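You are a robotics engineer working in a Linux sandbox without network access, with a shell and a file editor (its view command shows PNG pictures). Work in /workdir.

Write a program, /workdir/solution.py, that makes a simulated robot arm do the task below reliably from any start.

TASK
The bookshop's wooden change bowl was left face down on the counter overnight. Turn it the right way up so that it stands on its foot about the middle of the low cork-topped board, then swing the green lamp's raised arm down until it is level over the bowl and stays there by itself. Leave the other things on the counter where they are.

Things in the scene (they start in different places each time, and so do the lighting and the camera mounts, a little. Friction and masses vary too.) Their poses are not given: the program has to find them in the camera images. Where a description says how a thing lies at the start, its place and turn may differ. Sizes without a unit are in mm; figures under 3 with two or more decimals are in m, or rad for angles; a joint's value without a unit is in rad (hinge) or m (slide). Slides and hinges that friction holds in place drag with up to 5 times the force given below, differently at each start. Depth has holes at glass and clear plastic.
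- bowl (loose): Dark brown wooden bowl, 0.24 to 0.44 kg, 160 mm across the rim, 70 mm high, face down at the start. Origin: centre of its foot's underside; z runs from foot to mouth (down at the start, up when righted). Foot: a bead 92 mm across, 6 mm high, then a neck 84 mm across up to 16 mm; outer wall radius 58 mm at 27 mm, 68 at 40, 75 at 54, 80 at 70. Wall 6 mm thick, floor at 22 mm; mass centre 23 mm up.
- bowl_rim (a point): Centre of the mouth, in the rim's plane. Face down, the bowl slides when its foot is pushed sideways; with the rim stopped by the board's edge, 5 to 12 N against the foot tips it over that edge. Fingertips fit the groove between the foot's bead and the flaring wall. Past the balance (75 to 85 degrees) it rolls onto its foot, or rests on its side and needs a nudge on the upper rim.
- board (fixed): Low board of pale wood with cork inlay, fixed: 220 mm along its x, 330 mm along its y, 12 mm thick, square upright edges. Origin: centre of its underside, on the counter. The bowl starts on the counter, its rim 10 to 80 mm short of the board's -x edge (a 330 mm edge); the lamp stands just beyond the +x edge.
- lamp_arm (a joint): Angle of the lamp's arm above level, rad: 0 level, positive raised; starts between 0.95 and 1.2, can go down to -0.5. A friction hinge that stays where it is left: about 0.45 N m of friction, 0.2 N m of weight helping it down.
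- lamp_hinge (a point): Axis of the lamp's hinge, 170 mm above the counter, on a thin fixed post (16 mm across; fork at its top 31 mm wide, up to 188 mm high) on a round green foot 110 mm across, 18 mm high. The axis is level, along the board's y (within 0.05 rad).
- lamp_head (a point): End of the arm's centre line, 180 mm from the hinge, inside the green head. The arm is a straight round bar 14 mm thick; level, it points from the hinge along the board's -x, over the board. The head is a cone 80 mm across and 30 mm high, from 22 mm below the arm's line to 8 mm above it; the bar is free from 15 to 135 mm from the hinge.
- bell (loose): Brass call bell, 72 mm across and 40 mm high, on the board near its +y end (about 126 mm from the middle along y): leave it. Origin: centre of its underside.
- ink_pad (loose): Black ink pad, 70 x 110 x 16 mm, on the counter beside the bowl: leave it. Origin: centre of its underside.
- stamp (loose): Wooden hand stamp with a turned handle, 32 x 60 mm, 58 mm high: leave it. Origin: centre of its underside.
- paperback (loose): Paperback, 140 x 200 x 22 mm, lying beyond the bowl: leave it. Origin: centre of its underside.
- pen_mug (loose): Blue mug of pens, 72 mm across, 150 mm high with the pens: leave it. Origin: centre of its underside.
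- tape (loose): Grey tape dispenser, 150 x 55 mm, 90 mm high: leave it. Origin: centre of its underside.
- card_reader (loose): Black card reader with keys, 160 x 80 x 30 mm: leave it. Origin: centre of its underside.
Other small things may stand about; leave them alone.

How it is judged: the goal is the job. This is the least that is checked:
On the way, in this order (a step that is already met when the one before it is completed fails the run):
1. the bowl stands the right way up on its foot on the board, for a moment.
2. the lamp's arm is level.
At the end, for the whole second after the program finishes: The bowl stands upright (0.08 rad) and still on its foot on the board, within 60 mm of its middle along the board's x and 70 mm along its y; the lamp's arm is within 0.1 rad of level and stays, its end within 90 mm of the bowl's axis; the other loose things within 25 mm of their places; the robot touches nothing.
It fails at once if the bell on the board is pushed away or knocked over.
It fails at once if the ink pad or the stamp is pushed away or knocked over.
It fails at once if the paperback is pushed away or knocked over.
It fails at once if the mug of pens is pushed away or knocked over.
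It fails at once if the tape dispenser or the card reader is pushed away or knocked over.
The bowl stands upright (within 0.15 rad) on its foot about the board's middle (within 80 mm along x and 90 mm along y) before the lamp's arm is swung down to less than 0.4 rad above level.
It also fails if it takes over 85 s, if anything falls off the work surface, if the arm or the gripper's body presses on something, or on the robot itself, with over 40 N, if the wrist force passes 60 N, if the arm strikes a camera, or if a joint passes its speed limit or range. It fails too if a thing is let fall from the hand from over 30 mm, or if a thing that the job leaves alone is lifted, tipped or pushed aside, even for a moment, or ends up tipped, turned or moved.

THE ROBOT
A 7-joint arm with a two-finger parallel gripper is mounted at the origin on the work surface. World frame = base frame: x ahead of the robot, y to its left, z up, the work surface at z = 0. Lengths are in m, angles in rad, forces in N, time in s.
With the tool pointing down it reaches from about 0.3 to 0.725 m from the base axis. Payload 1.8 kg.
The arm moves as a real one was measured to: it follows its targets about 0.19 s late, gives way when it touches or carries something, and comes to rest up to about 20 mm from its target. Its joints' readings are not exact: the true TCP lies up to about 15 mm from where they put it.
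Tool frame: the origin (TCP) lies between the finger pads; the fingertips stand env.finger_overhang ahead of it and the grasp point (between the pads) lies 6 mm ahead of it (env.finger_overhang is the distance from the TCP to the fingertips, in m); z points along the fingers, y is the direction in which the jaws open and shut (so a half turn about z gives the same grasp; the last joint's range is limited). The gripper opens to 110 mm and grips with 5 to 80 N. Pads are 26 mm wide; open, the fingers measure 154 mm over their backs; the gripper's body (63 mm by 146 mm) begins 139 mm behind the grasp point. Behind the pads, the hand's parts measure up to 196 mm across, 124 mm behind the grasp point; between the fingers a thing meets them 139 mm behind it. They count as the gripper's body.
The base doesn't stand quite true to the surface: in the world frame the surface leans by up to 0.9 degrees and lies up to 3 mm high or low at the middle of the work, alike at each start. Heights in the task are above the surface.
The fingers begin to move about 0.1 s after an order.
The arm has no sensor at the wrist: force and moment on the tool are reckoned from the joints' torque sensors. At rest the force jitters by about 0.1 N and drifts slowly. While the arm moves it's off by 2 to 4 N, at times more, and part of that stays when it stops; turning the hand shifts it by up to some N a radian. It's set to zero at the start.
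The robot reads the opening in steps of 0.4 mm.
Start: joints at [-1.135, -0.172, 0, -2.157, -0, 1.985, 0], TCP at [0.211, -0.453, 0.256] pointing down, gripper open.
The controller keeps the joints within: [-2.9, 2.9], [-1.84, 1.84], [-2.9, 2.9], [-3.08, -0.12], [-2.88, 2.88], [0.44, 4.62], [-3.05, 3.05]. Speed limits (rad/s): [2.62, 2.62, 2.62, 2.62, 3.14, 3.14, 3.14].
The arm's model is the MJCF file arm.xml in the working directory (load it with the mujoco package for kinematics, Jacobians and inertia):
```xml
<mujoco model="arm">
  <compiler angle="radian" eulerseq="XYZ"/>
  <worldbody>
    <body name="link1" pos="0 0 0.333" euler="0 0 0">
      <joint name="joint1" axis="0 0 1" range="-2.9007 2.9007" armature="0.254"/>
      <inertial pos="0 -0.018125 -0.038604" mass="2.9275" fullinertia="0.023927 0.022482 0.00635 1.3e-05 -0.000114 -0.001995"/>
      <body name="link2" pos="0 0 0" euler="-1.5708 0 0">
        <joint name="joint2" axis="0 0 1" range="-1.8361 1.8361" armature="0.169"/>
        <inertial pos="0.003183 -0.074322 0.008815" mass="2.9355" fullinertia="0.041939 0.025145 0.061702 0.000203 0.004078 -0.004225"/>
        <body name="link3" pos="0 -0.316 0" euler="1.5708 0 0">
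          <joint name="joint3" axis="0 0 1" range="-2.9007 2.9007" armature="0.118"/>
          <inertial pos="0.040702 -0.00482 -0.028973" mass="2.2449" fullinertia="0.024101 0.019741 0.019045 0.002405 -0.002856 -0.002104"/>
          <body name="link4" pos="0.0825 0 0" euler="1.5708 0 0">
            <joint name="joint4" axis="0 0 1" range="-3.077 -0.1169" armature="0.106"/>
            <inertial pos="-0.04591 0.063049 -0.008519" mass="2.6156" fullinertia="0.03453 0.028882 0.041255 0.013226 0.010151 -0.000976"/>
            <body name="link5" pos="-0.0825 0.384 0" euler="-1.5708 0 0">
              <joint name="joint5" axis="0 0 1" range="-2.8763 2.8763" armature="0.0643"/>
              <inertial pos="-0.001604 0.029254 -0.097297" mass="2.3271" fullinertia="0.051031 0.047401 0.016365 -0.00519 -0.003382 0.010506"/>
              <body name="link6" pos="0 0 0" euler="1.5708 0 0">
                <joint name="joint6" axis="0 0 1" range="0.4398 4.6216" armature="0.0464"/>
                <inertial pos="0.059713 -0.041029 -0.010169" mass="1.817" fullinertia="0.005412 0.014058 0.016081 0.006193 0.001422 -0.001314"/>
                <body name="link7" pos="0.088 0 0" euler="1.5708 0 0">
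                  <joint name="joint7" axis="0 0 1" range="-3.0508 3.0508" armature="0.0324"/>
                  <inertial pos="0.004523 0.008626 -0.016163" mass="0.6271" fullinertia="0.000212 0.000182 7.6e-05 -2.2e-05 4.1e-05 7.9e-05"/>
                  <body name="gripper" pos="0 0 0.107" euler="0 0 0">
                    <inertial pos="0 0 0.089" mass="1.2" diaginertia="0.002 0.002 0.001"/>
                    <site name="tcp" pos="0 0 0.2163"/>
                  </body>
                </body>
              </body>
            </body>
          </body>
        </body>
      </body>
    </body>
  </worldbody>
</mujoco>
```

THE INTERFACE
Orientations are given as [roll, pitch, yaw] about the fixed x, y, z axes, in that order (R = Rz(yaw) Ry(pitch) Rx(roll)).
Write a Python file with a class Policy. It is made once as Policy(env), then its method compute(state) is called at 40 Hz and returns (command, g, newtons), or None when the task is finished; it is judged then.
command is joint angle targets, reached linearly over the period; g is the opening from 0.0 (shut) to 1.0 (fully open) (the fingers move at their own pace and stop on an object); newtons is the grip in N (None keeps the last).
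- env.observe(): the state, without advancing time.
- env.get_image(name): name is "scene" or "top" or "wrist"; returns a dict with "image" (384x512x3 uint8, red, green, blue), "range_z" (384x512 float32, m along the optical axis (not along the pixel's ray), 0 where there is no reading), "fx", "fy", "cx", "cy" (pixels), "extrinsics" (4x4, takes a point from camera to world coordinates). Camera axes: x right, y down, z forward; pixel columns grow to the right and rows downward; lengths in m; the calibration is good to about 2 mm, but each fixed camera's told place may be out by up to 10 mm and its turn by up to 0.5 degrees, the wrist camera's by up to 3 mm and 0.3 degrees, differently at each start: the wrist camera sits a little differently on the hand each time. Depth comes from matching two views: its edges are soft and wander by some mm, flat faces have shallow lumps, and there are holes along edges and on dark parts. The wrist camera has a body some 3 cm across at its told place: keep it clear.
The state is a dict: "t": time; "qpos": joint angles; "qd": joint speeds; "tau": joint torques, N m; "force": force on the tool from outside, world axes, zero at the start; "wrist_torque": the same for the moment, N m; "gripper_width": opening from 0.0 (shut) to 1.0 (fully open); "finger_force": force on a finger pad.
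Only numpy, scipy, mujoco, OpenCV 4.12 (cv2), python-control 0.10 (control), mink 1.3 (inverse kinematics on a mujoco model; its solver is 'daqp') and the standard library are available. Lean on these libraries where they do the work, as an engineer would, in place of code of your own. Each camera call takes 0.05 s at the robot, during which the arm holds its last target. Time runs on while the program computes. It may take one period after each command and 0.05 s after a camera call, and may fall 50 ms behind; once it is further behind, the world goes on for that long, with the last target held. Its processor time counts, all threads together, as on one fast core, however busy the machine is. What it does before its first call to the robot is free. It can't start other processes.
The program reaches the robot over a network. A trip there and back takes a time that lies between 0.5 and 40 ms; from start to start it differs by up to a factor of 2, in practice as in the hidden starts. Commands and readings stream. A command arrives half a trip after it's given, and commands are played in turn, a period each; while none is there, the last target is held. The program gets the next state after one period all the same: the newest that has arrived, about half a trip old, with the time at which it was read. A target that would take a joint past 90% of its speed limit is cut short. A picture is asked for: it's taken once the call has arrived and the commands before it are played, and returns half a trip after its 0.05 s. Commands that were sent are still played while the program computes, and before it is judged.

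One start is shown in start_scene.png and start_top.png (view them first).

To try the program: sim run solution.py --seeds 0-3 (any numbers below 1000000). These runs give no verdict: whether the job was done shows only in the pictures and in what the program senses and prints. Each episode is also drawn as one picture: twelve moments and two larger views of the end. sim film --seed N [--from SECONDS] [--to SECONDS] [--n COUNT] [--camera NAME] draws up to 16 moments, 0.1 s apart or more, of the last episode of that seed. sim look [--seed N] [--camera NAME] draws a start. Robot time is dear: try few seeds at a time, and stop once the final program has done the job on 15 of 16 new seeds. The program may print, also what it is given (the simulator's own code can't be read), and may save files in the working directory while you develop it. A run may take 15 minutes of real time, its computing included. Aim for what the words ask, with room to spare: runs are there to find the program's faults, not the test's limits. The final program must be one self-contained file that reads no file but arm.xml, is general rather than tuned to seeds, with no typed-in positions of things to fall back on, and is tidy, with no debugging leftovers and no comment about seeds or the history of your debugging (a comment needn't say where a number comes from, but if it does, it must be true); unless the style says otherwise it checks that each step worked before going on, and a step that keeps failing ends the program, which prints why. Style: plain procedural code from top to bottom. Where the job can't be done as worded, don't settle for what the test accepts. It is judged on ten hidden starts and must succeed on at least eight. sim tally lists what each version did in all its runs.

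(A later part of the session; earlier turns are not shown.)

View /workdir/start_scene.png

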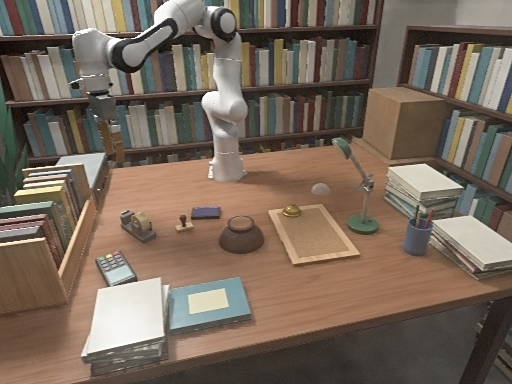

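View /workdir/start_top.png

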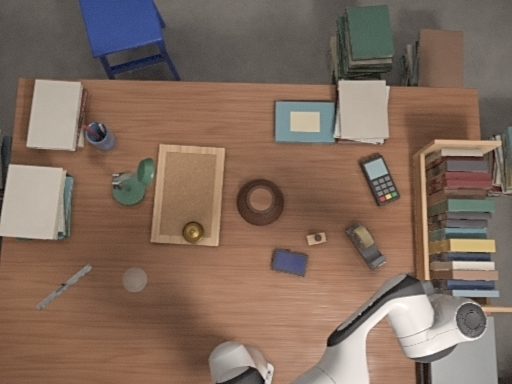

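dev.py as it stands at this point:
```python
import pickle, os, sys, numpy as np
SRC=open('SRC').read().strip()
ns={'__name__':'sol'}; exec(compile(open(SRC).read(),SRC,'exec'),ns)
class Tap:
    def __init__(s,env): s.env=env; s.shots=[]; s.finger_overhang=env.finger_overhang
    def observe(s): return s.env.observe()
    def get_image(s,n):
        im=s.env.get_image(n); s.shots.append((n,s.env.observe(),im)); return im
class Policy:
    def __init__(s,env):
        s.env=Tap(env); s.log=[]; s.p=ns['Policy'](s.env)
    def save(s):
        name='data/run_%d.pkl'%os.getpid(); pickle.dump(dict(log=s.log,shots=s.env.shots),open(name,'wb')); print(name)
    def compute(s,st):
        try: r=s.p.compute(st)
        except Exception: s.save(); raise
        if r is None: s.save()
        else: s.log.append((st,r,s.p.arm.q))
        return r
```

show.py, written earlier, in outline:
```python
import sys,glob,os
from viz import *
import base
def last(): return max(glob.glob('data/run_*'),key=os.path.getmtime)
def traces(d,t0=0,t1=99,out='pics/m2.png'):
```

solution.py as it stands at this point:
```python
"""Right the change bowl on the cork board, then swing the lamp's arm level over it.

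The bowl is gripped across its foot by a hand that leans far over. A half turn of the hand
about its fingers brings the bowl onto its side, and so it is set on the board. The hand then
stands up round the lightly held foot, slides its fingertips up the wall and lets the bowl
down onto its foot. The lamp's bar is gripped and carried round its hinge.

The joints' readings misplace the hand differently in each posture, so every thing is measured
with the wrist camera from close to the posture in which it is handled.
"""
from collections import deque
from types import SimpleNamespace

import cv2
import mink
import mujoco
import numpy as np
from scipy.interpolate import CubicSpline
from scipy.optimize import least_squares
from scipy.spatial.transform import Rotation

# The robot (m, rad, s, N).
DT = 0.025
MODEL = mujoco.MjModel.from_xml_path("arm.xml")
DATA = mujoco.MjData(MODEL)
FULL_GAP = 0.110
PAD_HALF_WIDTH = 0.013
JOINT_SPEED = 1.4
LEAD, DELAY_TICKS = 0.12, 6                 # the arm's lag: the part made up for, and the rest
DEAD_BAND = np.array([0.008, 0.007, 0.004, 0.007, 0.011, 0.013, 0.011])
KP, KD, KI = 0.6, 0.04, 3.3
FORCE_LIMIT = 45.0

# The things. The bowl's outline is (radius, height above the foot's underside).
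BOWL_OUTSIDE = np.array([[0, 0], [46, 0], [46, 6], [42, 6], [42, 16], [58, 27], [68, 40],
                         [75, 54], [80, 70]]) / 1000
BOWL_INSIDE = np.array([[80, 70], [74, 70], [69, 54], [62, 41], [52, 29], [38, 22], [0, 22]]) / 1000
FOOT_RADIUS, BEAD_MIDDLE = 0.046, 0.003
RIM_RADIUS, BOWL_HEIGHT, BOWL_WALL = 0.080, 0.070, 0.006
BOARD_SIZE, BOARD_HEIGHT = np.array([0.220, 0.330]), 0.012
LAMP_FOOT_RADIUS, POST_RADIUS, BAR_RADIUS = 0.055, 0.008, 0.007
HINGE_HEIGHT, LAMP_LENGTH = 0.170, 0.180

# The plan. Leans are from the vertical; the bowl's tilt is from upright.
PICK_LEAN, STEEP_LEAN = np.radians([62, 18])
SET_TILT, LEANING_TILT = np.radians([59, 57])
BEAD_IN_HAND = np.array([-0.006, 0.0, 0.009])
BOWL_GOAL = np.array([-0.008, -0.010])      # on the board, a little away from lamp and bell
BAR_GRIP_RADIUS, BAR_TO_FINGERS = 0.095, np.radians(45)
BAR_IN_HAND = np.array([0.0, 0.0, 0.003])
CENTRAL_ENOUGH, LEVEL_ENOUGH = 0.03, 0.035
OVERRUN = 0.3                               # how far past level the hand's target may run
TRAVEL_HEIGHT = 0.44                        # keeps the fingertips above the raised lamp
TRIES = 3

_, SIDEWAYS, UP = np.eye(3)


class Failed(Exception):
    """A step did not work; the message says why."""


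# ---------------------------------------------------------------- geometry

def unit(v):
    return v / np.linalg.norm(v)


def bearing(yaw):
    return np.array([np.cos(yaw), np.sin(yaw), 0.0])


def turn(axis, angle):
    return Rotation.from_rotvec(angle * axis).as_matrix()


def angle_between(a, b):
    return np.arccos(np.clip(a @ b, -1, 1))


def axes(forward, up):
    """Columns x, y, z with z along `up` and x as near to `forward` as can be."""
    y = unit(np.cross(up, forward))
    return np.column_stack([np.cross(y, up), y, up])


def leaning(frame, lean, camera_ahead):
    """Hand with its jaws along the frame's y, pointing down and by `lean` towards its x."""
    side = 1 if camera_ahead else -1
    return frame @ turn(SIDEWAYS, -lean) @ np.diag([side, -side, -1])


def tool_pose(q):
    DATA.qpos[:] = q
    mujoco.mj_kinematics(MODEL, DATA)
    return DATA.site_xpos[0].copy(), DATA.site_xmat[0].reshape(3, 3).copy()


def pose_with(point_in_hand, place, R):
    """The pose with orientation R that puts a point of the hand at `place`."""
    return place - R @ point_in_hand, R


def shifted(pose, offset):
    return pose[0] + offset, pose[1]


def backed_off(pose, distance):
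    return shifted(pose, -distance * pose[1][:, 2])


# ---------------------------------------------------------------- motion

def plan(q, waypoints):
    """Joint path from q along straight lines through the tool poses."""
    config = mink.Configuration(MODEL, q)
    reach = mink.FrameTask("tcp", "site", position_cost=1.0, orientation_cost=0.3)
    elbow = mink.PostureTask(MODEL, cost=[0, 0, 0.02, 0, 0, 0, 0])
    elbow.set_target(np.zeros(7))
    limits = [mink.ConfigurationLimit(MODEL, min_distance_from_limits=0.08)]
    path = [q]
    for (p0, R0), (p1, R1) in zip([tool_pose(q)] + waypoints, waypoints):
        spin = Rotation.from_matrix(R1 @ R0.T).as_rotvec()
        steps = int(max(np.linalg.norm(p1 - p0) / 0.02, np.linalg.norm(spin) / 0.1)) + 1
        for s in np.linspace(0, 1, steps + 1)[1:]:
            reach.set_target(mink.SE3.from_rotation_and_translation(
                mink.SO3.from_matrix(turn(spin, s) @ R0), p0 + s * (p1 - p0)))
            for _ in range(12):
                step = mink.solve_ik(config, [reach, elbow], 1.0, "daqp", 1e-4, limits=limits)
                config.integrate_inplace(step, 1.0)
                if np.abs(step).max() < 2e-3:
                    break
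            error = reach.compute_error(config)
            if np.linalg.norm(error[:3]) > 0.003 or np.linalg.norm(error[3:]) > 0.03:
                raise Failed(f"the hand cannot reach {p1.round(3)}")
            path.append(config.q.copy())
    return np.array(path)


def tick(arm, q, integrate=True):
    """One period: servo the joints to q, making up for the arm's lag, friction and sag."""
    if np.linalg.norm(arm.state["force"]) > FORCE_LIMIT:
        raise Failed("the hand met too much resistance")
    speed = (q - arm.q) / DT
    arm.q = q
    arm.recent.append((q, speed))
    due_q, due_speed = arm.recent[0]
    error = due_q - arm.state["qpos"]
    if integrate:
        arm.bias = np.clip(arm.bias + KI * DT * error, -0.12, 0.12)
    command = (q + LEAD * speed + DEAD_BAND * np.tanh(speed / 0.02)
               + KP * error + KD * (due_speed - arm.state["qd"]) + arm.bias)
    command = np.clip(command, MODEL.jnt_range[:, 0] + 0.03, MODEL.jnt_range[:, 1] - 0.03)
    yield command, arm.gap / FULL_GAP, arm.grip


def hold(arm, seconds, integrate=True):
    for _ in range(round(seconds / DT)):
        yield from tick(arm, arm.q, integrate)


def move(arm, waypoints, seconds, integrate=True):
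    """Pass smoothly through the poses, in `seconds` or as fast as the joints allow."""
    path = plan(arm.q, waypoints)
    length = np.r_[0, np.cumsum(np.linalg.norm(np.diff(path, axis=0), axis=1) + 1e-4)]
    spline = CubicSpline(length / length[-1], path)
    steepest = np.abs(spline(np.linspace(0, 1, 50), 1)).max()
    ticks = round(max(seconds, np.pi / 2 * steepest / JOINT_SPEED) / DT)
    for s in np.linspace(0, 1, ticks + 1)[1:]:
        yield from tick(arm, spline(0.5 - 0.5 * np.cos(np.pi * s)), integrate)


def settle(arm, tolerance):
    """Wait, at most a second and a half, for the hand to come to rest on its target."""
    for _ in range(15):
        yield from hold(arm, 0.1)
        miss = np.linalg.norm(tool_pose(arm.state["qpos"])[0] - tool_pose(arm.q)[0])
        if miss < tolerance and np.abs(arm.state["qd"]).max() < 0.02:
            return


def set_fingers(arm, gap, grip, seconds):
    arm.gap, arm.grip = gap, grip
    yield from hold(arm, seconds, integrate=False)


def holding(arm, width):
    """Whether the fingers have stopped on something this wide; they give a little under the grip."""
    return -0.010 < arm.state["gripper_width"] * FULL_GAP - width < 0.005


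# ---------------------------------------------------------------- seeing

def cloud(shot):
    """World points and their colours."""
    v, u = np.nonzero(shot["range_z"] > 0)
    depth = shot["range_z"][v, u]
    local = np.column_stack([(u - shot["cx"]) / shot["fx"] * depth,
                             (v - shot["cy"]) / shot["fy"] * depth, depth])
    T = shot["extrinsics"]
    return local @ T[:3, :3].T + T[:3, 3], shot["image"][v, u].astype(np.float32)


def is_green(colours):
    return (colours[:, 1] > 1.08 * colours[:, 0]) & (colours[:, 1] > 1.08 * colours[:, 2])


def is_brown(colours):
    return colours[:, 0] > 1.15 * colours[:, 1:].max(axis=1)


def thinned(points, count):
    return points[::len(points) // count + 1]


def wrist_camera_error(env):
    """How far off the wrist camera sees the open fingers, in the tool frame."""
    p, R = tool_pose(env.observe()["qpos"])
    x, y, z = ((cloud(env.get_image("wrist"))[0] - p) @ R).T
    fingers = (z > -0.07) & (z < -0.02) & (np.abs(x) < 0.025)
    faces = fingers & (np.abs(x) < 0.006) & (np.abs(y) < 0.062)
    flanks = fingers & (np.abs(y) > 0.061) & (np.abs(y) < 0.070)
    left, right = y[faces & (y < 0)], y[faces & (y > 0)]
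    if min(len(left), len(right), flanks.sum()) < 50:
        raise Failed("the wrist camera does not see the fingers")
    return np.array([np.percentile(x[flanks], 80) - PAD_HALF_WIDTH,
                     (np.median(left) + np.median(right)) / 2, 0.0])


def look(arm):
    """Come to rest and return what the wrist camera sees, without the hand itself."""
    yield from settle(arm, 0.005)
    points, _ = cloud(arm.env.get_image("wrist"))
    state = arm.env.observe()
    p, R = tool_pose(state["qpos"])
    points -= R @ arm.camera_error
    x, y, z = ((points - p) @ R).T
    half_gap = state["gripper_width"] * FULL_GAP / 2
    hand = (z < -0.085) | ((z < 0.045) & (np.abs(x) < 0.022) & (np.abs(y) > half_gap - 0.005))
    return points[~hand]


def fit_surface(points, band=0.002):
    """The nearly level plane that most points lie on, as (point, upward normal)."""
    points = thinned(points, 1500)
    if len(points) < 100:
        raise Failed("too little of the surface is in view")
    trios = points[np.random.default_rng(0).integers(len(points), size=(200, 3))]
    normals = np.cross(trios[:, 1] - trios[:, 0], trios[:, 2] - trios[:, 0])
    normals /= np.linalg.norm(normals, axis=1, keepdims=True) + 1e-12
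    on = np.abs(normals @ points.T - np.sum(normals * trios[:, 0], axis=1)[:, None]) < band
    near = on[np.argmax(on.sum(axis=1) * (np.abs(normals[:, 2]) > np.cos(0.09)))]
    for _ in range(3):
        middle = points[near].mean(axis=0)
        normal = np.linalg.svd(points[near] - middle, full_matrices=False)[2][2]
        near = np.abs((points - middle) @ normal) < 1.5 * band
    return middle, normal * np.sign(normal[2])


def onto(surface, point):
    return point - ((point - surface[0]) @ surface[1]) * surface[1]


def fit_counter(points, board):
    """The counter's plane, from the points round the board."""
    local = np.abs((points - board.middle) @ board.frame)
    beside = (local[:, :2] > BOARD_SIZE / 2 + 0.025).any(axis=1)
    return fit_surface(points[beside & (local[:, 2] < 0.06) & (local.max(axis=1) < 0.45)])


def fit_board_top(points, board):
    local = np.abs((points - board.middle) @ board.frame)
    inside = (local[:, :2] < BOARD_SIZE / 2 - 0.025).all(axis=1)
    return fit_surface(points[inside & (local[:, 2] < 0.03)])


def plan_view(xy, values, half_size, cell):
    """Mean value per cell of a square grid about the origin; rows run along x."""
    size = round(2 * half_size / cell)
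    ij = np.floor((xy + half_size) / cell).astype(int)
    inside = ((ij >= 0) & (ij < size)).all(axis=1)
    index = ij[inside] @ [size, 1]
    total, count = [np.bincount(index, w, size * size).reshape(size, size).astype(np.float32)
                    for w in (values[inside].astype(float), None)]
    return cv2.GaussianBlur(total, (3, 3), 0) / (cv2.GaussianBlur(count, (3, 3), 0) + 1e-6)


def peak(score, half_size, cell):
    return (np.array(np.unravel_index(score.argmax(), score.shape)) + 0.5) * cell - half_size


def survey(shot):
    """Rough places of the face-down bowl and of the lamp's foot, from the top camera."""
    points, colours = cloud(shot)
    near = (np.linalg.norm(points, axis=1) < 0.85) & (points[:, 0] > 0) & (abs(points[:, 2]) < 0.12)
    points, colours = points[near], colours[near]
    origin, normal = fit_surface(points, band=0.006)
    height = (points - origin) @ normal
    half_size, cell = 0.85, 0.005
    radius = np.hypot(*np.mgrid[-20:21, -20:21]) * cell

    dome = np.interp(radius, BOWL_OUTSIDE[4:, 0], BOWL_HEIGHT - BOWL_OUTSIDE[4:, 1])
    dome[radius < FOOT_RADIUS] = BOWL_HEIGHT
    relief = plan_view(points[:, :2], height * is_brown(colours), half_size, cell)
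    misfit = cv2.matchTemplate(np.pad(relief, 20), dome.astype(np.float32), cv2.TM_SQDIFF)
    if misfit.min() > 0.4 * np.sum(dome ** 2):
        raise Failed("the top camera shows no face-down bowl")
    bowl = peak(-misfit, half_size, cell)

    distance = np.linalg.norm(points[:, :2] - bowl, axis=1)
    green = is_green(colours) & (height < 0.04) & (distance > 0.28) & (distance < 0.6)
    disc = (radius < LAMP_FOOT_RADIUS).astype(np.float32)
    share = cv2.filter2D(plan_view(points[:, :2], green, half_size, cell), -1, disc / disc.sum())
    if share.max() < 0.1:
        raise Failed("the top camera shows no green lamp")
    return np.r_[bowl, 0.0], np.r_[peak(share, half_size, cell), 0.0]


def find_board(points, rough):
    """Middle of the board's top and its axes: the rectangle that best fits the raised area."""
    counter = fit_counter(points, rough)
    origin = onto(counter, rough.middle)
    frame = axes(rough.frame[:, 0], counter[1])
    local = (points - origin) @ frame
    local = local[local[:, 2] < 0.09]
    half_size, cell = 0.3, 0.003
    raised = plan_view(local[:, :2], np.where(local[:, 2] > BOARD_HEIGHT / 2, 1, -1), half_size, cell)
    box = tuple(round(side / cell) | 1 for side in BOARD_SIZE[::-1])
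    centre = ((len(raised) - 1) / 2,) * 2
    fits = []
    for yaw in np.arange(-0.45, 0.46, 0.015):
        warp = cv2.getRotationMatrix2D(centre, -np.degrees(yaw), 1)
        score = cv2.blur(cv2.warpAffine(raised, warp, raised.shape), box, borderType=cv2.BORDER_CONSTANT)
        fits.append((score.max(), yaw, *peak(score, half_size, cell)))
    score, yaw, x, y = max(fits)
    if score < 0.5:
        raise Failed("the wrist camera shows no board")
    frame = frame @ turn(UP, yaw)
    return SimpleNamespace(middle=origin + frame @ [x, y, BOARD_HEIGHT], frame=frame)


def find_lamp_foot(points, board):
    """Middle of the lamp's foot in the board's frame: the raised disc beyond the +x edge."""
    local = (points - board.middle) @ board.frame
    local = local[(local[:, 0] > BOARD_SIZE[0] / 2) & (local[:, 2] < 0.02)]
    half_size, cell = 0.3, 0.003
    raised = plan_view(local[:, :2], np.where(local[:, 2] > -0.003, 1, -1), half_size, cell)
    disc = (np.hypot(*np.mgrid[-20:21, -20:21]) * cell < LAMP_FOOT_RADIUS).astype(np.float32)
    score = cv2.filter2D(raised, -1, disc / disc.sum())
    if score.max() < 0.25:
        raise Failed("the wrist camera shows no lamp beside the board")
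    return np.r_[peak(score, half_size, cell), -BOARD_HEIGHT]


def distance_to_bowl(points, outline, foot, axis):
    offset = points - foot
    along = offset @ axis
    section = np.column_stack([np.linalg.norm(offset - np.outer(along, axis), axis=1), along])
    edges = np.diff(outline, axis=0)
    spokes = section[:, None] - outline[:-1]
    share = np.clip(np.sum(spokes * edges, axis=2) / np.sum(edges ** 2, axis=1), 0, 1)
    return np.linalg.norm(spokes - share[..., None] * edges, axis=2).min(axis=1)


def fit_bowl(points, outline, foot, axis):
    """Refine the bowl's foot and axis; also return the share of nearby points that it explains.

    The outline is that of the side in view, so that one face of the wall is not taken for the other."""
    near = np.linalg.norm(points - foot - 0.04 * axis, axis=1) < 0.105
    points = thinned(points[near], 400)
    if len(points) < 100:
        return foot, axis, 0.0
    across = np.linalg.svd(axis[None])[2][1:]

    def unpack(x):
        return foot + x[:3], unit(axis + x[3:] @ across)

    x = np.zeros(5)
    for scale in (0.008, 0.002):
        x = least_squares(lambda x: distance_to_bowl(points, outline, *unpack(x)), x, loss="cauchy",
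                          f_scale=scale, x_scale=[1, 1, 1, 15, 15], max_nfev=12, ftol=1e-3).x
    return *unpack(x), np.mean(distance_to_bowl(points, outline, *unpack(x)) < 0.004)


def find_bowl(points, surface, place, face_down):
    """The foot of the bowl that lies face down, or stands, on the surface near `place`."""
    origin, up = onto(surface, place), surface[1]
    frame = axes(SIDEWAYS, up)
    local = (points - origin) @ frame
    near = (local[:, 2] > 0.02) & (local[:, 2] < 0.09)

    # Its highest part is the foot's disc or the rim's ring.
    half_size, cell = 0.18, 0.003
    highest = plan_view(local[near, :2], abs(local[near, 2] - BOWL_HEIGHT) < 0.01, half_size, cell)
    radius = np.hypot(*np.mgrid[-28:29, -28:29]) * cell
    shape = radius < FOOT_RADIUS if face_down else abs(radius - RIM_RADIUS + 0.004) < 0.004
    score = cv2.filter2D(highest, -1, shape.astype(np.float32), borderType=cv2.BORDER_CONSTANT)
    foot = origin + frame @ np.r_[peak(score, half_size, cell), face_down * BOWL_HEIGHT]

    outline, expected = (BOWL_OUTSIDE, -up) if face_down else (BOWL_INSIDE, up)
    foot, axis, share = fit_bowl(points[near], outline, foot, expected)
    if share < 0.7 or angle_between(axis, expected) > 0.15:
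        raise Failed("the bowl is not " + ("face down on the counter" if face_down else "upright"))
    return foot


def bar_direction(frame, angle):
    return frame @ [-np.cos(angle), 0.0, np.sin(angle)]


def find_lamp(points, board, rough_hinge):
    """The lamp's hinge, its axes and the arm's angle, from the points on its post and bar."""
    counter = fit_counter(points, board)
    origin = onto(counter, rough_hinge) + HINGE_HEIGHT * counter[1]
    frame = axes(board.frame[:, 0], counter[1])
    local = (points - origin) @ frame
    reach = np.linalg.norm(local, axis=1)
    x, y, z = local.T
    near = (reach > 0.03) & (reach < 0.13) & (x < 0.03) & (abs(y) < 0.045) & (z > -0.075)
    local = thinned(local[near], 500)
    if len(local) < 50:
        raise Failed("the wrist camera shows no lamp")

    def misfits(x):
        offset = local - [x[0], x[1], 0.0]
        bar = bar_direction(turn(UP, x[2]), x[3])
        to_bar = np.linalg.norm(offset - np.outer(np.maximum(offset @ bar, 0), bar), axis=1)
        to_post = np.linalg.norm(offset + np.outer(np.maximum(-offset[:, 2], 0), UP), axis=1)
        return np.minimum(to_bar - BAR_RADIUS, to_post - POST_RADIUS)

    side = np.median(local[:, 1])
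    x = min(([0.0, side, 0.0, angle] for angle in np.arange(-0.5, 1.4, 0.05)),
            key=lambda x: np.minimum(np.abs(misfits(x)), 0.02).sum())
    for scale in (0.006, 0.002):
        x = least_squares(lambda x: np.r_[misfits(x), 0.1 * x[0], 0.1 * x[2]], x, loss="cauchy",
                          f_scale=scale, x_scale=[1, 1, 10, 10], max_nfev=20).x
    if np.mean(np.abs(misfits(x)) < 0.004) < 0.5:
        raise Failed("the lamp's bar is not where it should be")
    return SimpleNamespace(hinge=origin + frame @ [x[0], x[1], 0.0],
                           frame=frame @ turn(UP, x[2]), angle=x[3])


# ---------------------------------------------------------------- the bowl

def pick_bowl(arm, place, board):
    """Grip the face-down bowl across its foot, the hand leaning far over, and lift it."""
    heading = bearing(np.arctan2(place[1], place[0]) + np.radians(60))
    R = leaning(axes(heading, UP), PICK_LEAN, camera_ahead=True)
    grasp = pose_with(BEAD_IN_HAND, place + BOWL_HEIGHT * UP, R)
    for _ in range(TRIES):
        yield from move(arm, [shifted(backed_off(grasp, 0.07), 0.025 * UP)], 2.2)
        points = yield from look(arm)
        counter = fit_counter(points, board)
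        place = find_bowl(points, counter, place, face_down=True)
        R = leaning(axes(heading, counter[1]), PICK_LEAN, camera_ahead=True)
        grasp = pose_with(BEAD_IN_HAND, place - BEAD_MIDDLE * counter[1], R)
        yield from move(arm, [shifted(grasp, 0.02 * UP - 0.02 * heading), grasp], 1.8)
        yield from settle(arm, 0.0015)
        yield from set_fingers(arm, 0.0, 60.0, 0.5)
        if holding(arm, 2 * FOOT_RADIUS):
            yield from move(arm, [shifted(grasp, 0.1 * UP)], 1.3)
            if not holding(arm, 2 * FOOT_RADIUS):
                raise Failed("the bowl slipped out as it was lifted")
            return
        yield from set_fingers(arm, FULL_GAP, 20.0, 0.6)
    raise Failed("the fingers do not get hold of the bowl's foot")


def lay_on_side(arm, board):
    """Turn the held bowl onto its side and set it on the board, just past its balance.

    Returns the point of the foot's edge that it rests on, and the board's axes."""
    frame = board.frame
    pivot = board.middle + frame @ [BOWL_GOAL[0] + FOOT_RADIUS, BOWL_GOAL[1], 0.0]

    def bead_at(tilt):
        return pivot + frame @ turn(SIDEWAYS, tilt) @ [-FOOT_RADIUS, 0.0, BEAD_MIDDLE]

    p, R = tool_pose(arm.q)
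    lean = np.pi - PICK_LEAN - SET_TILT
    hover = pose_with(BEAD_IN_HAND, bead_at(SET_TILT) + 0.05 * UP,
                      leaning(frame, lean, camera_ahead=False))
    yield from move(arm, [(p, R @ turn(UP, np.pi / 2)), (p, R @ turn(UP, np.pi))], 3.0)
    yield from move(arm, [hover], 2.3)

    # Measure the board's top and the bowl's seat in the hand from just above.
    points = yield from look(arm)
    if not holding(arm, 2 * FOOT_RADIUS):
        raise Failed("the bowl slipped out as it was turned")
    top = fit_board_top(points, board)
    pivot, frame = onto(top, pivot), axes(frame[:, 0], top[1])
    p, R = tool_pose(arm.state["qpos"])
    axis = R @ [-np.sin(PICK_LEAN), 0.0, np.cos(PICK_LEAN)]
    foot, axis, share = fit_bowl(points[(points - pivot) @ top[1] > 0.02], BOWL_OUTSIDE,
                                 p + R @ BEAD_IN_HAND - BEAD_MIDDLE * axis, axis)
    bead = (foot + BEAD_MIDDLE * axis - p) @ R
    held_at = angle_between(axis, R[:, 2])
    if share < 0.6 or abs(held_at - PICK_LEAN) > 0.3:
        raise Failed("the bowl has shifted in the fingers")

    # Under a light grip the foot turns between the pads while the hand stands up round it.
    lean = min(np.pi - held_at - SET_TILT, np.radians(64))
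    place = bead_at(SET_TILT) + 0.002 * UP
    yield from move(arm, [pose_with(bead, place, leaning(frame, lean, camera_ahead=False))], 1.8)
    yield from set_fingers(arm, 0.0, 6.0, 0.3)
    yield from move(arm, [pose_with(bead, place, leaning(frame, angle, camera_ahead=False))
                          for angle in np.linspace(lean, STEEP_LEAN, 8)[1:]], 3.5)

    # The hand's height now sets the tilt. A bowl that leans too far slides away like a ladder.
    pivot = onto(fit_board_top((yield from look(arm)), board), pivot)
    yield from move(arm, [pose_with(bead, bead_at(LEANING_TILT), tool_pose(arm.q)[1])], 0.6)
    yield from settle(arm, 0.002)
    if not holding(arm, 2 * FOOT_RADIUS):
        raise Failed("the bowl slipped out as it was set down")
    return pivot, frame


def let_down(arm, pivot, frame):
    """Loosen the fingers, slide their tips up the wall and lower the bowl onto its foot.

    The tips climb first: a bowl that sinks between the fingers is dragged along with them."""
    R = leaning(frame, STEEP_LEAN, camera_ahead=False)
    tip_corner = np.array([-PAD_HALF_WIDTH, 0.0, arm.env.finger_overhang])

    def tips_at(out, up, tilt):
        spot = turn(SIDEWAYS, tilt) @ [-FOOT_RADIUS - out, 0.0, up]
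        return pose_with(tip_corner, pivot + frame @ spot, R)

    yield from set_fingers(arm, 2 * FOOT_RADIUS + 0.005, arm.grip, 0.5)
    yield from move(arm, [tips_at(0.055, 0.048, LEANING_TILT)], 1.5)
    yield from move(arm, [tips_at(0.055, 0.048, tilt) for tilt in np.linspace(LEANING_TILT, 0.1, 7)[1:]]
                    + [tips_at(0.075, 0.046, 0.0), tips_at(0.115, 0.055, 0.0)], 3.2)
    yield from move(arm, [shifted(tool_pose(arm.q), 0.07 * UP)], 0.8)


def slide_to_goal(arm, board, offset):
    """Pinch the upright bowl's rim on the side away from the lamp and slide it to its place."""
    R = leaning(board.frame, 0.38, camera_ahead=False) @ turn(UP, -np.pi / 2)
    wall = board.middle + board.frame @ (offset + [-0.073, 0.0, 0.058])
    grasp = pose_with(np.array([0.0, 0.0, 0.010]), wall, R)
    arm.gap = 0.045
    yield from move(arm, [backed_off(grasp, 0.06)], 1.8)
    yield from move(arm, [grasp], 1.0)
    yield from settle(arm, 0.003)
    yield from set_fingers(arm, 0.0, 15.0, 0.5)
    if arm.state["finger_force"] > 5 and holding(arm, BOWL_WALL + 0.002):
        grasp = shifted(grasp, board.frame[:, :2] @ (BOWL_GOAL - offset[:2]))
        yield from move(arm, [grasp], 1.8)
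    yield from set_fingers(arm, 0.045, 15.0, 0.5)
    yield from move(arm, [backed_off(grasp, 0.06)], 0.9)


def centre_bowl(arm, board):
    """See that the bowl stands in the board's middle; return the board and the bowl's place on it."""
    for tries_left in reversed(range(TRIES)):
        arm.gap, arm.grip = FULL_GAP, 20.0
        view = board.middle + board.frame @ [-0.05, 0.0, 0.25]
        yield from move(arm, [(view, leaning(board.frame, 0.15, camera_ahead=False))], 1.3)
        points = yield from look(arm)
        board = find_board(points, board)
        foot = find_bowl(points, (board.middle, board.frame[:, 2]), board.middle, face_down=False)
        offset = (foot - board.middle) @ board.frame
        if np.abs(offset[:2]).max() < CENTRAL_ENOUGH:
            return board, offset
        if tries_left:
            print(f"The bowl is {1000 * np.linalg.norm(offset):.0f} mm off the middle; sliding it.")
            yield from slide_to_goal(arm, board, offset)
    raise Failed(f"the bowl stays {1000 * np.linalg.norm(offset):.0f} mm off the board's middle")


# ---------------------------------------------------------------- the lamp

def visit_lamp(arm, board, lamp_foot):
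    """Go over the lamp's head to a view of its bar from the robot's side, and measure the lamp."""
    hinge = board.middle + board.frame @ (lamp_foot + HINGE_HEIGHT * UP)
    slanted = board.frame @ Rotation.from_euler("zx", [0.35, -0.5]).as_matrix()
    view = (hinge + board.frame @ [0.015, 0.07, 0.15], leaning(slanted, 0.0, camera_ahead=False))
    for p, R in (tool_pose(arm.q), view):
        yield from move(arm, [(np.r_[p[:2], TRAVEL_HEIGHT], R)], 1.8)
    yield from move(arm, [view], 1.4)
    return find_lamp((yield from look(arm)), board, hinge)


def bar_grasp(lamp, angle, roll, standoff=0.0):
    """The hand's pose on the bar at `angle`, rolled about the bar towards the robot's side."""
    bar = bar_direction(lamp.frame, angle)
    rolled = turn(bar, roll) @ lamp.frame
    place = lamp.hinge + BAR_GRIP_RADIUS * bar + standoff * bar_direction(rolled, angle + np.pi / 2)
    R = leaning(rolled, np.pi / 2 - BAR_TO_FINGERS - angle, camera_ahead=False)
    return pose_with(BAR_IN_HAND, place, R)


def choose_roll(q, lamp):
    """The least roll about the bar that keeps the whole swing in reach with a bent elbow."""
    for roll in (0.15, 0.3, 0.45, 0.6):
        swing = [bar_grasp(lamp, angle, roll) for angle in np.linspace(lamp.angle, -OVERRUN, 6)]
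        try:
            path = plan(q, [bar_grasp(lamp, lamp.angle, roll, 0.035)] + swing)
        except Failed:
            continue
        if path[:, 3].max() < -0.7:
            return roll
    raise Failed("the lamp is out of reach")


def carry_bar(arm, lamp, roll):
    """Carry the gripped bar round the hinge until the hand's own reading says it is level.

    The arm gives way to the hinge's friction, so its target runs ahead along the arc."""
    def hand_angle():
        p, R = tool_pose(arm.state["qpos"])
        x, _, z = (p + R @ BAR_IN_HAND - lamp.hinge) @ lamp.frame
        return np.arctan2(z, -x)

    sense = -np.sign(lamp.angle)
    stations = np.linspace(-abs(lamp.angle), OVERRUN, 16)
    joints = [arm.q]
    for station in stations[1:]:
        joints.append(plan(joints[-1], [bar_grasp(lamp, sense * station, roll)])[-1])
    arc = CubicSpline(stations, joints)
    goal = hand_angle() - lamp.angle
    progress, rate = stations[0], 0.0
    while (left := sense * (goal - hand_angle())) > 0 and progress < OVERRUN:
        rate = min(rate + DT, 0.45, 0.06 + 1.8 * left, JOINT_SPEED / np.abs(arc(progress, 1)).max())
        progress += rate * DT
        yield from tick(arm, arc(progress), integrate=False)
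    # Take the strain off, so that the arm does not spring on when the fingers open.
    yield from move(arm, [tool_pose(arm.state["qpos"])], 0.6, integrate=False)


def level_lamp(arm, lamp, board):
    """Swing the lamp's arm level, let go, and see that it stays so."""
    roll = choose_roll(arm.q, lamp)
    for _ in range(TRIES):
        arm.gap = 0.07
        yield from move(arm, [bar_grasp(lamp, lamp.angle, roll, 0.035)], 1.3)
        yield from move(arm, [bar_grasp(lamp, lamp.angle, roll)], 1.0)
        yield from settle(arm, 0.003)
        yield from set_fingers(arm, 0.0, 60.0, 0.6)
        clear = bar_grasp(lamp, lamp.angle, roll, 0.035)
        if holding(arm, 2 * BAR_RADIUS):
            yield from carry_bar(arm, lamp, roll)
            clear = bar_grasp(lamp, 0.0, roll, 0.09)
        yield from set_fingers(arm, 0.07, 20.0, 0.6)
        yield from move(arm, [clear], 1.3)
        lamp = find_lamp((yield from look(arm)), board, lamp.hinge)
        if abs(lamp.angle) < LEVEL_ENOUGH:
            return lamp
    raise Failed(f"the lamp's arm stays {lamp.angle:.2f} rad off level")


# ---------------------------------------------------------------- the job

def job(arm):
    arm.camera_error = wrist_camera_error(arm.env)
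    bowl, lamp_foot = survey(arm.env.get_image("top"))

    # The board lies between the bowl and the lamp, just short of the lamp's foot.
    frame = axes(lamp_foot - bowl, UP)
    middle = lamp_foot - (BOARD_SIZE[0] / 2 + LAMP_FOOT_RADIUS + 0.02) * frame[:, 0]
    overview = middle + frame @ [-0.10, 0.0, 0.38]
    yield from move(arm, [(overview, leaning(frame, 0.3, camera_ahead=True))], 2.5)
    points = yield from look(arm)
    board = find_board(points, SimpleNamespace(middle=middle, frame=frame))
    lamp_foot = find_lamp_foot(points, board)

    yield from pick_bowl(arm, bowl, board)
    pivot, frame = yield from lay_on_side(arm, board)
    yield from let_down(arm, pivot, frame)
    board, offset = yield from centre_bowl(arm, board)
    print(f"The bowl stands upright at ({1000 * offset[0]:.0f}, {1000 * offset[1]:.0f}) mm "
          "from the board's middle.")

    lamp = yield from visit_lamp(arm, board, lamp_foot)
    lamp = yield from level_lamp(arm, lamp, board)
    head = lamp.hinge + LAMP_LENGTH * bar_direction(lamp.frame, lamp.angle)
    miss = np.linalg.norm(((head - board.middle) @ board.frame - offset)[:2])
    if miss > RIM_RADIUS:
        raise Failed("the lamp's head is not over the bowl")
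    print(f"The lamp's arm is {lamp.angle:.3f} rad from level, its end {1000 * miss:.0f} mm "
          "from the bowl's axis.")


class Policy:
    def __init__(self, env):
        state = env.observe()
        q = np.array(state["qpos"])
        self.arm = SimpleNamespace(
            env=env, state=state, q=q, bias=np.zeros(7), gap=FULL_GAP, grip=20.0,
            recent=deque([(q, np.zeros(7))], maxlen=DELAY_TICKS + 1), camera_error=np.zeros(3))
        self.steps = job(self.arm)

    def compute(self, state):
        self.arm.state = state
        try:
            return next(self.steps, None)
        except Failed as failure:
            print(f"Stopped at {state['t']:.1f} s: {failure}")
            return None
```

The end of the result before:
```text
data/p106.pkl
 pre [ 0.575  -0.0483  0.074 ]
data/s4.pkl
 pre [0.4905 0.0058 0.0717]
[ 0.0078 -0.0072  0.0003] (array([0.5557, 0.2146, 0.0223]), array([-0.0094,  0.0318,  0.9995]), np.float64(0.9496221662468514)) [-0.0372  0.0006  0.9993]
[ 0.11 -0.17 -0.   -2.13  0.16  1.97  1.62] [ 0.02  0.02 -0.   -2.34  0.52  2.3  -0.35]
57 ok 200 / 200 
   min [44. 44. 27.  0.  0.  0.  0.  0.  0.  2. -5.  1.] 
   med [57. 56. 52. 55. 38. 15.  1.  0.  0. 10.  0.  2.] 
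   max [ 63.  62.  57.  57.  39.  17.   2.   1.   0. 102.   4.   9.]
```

```bash
cd /workdir; rm data/run_*; sim run dev.py --seeds 106-106; python -c "
from show import *
traces(pickle.load(open(last(),'rb')),15,45)"; ls -t pics | head -2
```

View /workdir/pics/m2.png

```text
seed 106: ran (57.62 s, 0.32 s of it while the program computed)
  peaks (forces smoothed over 0.04 s; joint_speed as a share of its limit): {'wrist_N': 7.46, 'joint_speed': 0.45}
  printed:
    bead [-0.0038 -0.0003  0.0099] 60.88474928955803 0.9773299748110831
    drift [-1.56295666e-04 -3.38040281e-06  4.10240672e-03]
    The bowl is 54 mm off the middle; sliding it.
    The bowl stands upright at (-12, -16) mm from the board's middle.
    The lamp's arm is 0.022 rad from level, its end 28 mm from the bowl's axis.
    data/run_29393.pkl
seed 106 drawn, picture: /workdir/pics/film_31_106.png
1 run
m2.png
film_31_106.png
```

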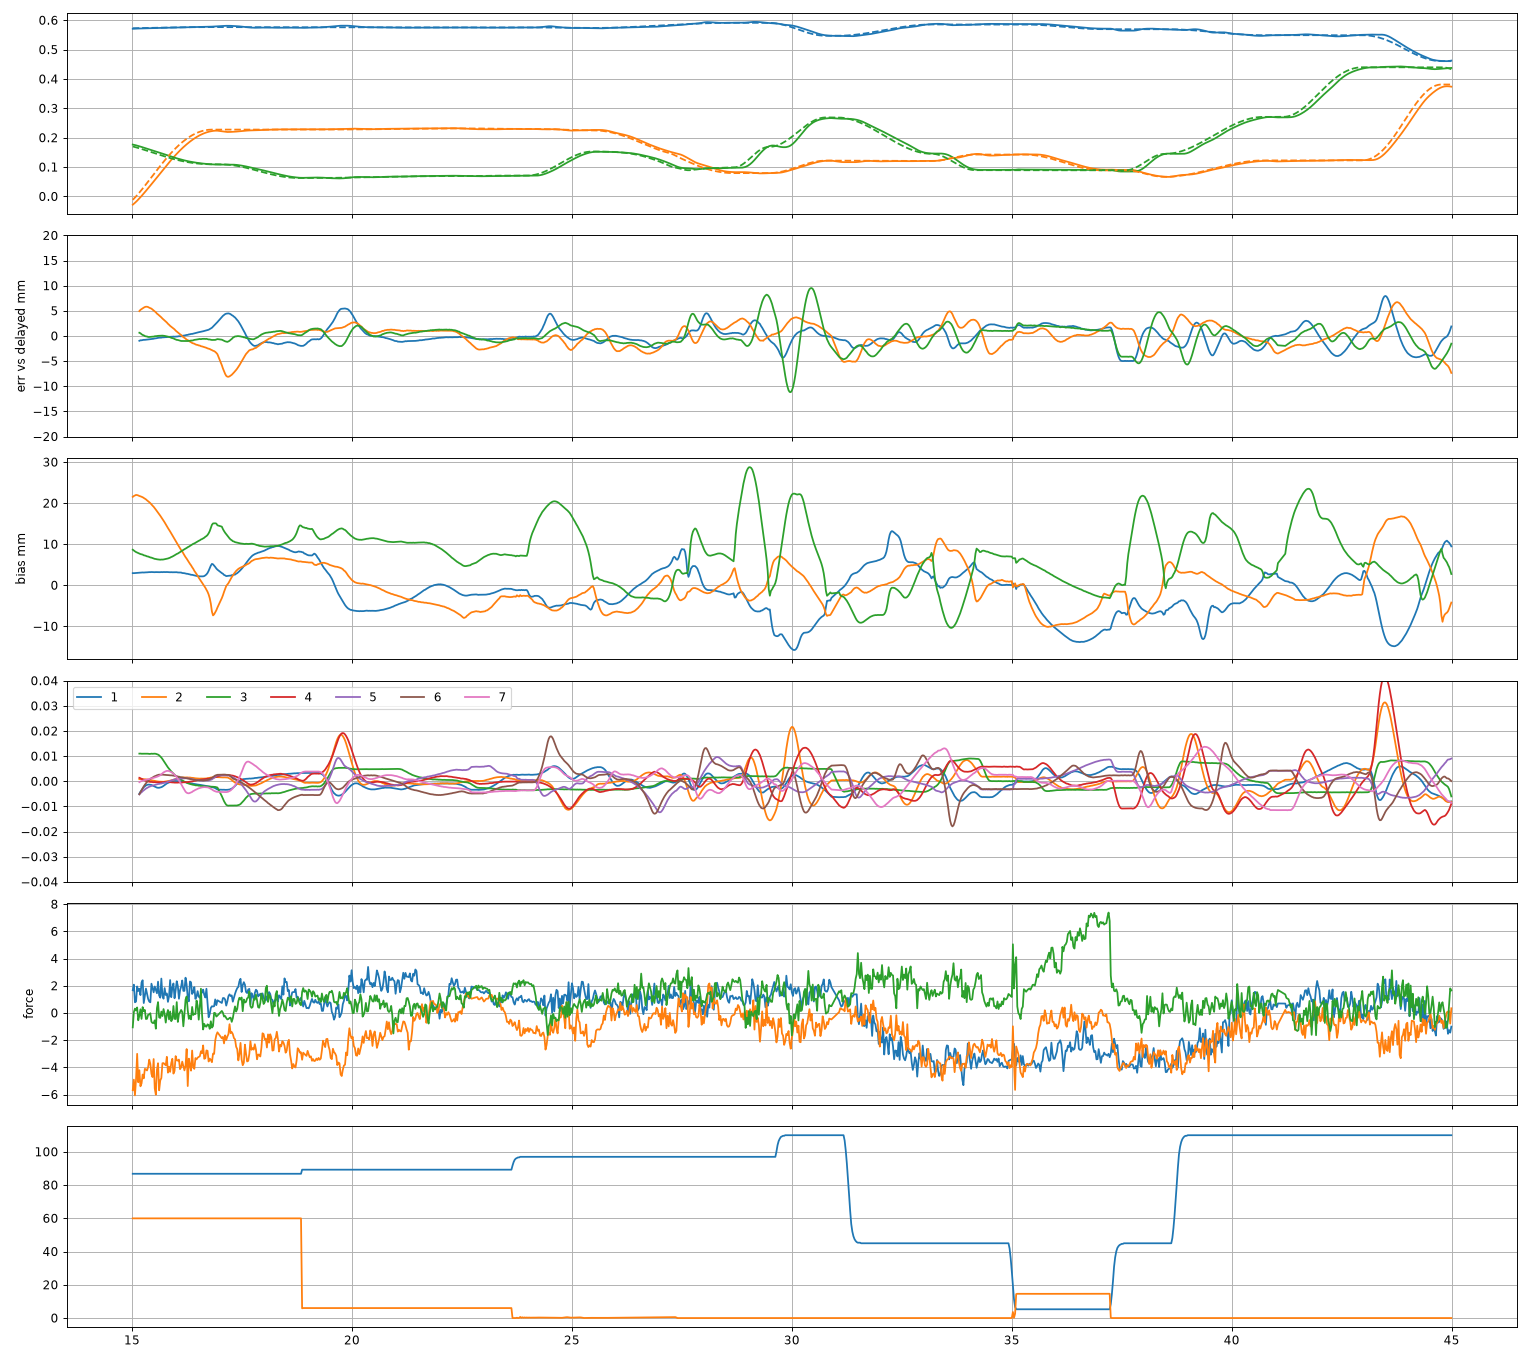

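```bash
cd /workdir; sim film --seed 106 --from 22.4 --to 28.4 --n 16 --camera wrist;  sim film --seed 106 --from 24 --to 40 --n 16 --camera scene
```

View /workdir/pics/part_6_106.png

View /workdir/pics/part_7_106.png

```text
picture: /workdir/pics/part_6_106.png
picture: /workdir/pics/part_7_106.png
```

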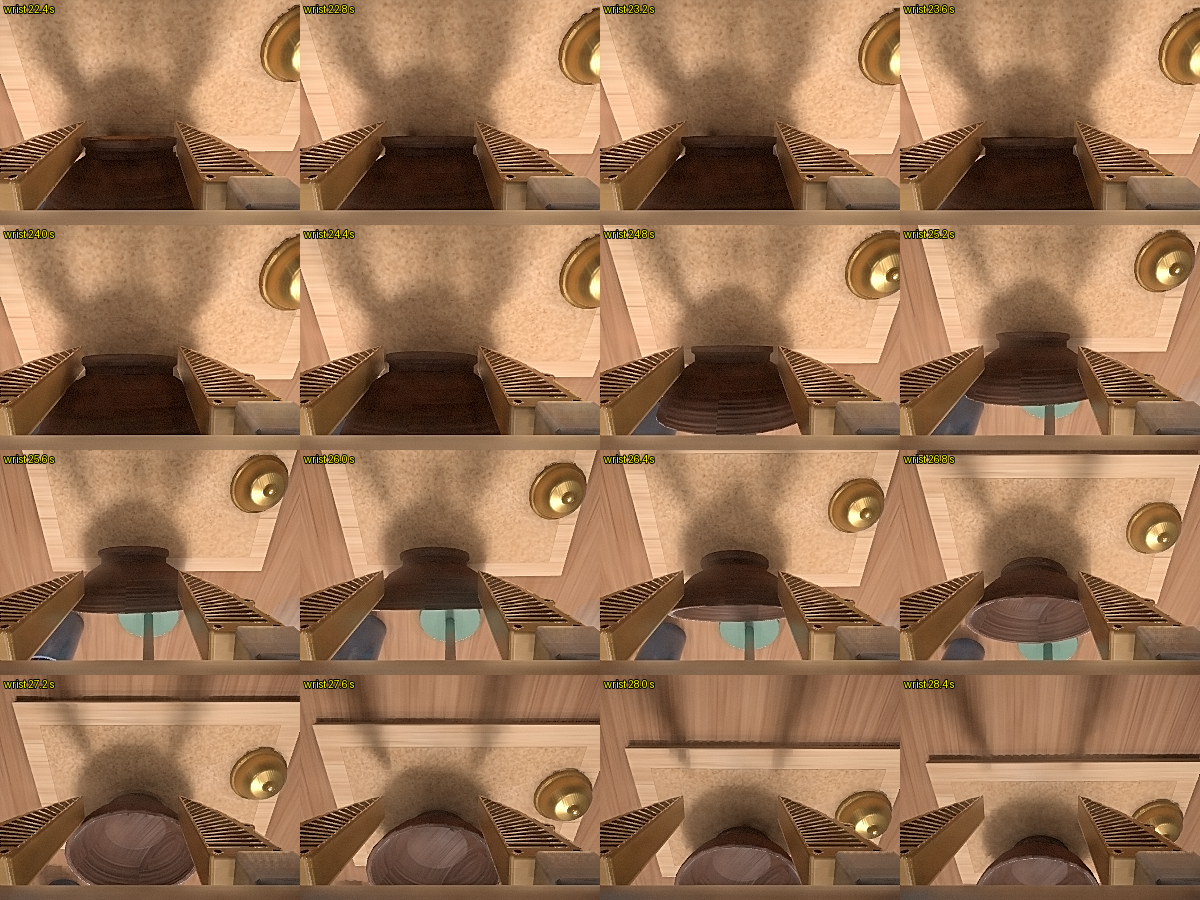

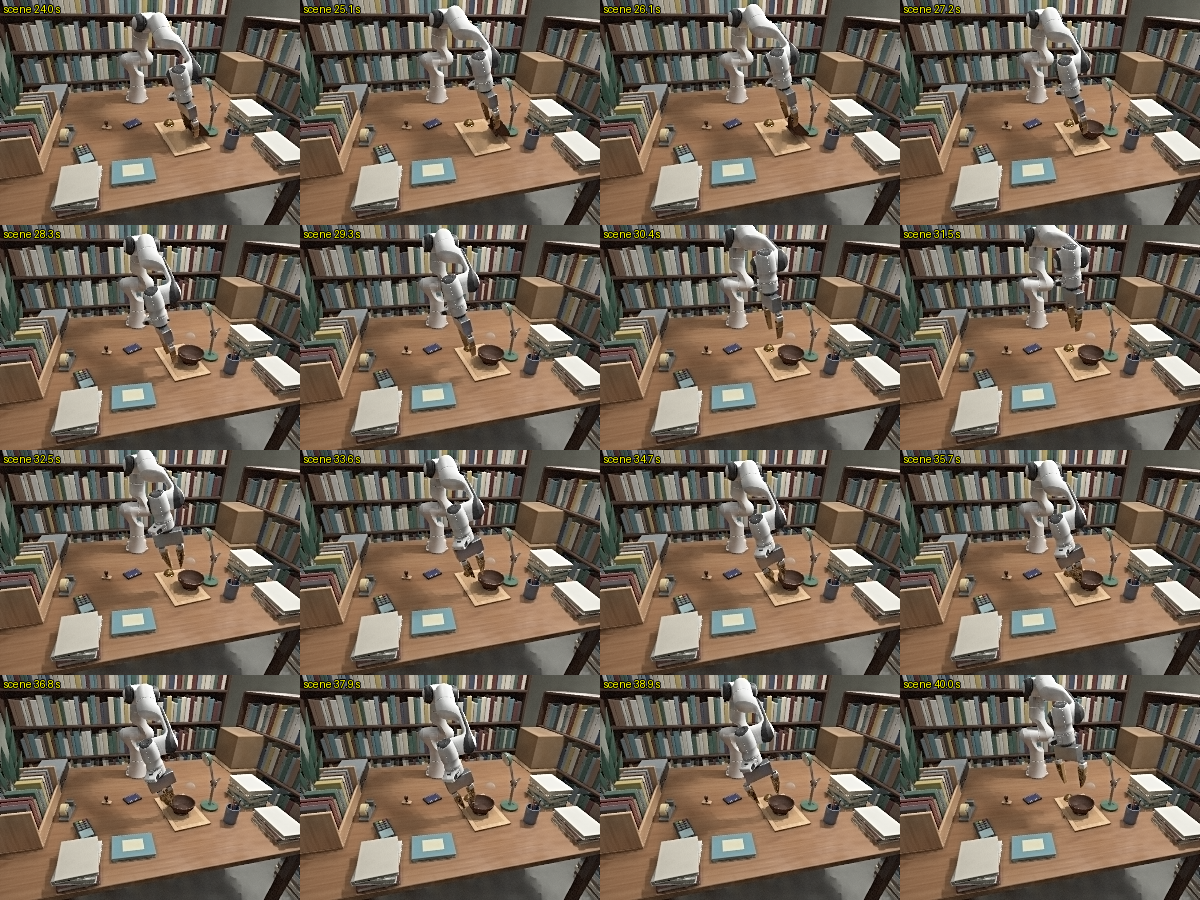

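```bash
cd /workdir; python - <<'E'
s=open('solution.py').read()
s=s.replace('''    if arm.state["finger_force"] > 5 and holding(arm, BOWL_WALL + 0.002):''','''    if holding(arm, BOWL_WALL + 0.002):''')
s=s.replace('''    return -0.010 < arm.state["gripper_width"] * FULL_GAP - width < 0.005''','''    gap = arm.state["gripper_width"] * FULL_GAP
    return max(width - 0.010, 0.002) < gap < width + 0.005''')
s=s.replace("def move(arm, waypoints, seconds","def move(arm, waypoints, seconds")
open('solution.py','w').write(s)
E
python -m pyflakes solution.py; python - <<'E'
import re
s=open('/workdir/solution.py').read()
for n in set(re.findall(r'\b[A-Z][A-Z_]{2,}\b',s)+re.findall(r'def (\w+)',s)):
    if len(re.findall(r'\b'+n+r'\b',s))<2: print('once:',n)
E
md5sum solution.py; for r in 200-203 204-207; do sim run solution.py --seeds $r | grep -v -e printed: ; done
```

```text
once: TM_SQDIFF
once: compute
once: __init__
59417516f260a7c5b8280d513d45921d  solution.py
seed 200: ran (48.01 s, 0.12 s of it while the program computed)
  peaks (forces smoothed over 0.04 s; joint_speed as a share of its limit): {'wrist_N': 18.64, 'joint_speed': 0.48}
    The bowl stands upright at (-5, -13) mm from the board's middle.
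    The lamp's arm is -0.001 rad from level, its end 36 mm from the bowl's axis.
seed 201: ran (45.95 s, 0.18 s of it while the program computed)
  peaks (forces smoothed over 0.04 s; joint_speed as a share of its limit): {'wrist_N': 7.72, 'joint_speed': 0.45}
    The bowl stands upright at (4, -15) mm from the board's middle.
    The lamp's arm is 0.004 rad from level, its end 20 mm from the bowl's axis.
seed 202: ran (45.56 s, 0.12 s of it while the program computed)
  peaks (forces smoothed over 0.04 s; joint_speed as a share of its limit): {'wrist_N': 6.84, 'joint_speed': 0.45}
    The bowl stands upright at (4, -11) mm from the board's middle.
    The lamp's arm is 0.012 rad from level, its end 9 mm from the bowl's axis.
seed 203: ran (46.63 s, 0.12 s of it while the program computed)
  peaks (forces smoothed over 0.04 s; joint_speed as a share of its limit): {'wrist_N': 9.36, 'joint_speed': 0.48}
    The bowl stands upright at (-9, -9) mm from the board's middle.
    The lamp's arm is 0.012 rad from level, its end 30 mm from the bowl's axis.
seed 200 drawn, picture: /workdir/pics/film_35_200.png
seed 201 drawn, picture: /workdir/pics/film_35_201.png
seed 202 drawn, picture: /workdir/pics/film_35_202.png
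seed 203 drawn, picture: /workdir/pics/film_35_203.png
4 run
seed 204: ran (47.25 s, 0.17 s of it while the program computed)
  peaks (forces smoothed over 0.04 s; joint_speed as a share of its limit): {'wrist_N': 8.1, 'joint_speed': 0.45}
    The bowl stands upright at (-9, -11) mm from the board's middle.
    The lamp's arm is 0.000 rad from level, its end 21 mm from the bowl's axis.
seed 205: ran (46.48 s, 0.17 s of it while the program computed)
  peaks (forces smoothed over 0.04 s; joint_speed as a share of its limit): {'wrist_N': 10.06, 'joint_speed': 0.45}
    The bowl stands upright at (4, -9) mm from the board's middle.
    The lamp's arm is 0.022 rad from level, its end 11 mm from the bowl's axis.
seed 206: ran (45.17 s, 0.17 s of it while the program computed)
  peaks (forces smoothed over 0.04 s; joint_speed as a share of its limit): {'wrist_N': 8.2, 'joint_speed': 0.45}
    The bowl stands upright at (-4, -6) mm from the board's middle.
    The lamp's arm is 0.005 rad from level, its end 28 mm from the bowl's axis.
seed 207: ran (46.4 s, 0.12 s of it while the program computed)
  peaks (forces smoothed over 0.04 s; joint_speed as a share of its limit): {'wrist_N': 6.41, 'joint_speed': 0.45}
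    The bowl stands upright at (-6, -9) mm from the board's middle.
    The lamp's arm is 0.021 rad from level, its end 27 mm from the bowl's axis.
seed 204 drawn, picture: /workdir/pics/film_39_204.png
seed 205 drawn, picture: /workdir/pics/film_39_205.png
seed 206 drawn, picture: /workdir/pics/film_39_206.png
seed 207 drawn, picture: /workdir/pics/film_39_207.png
4 run
```

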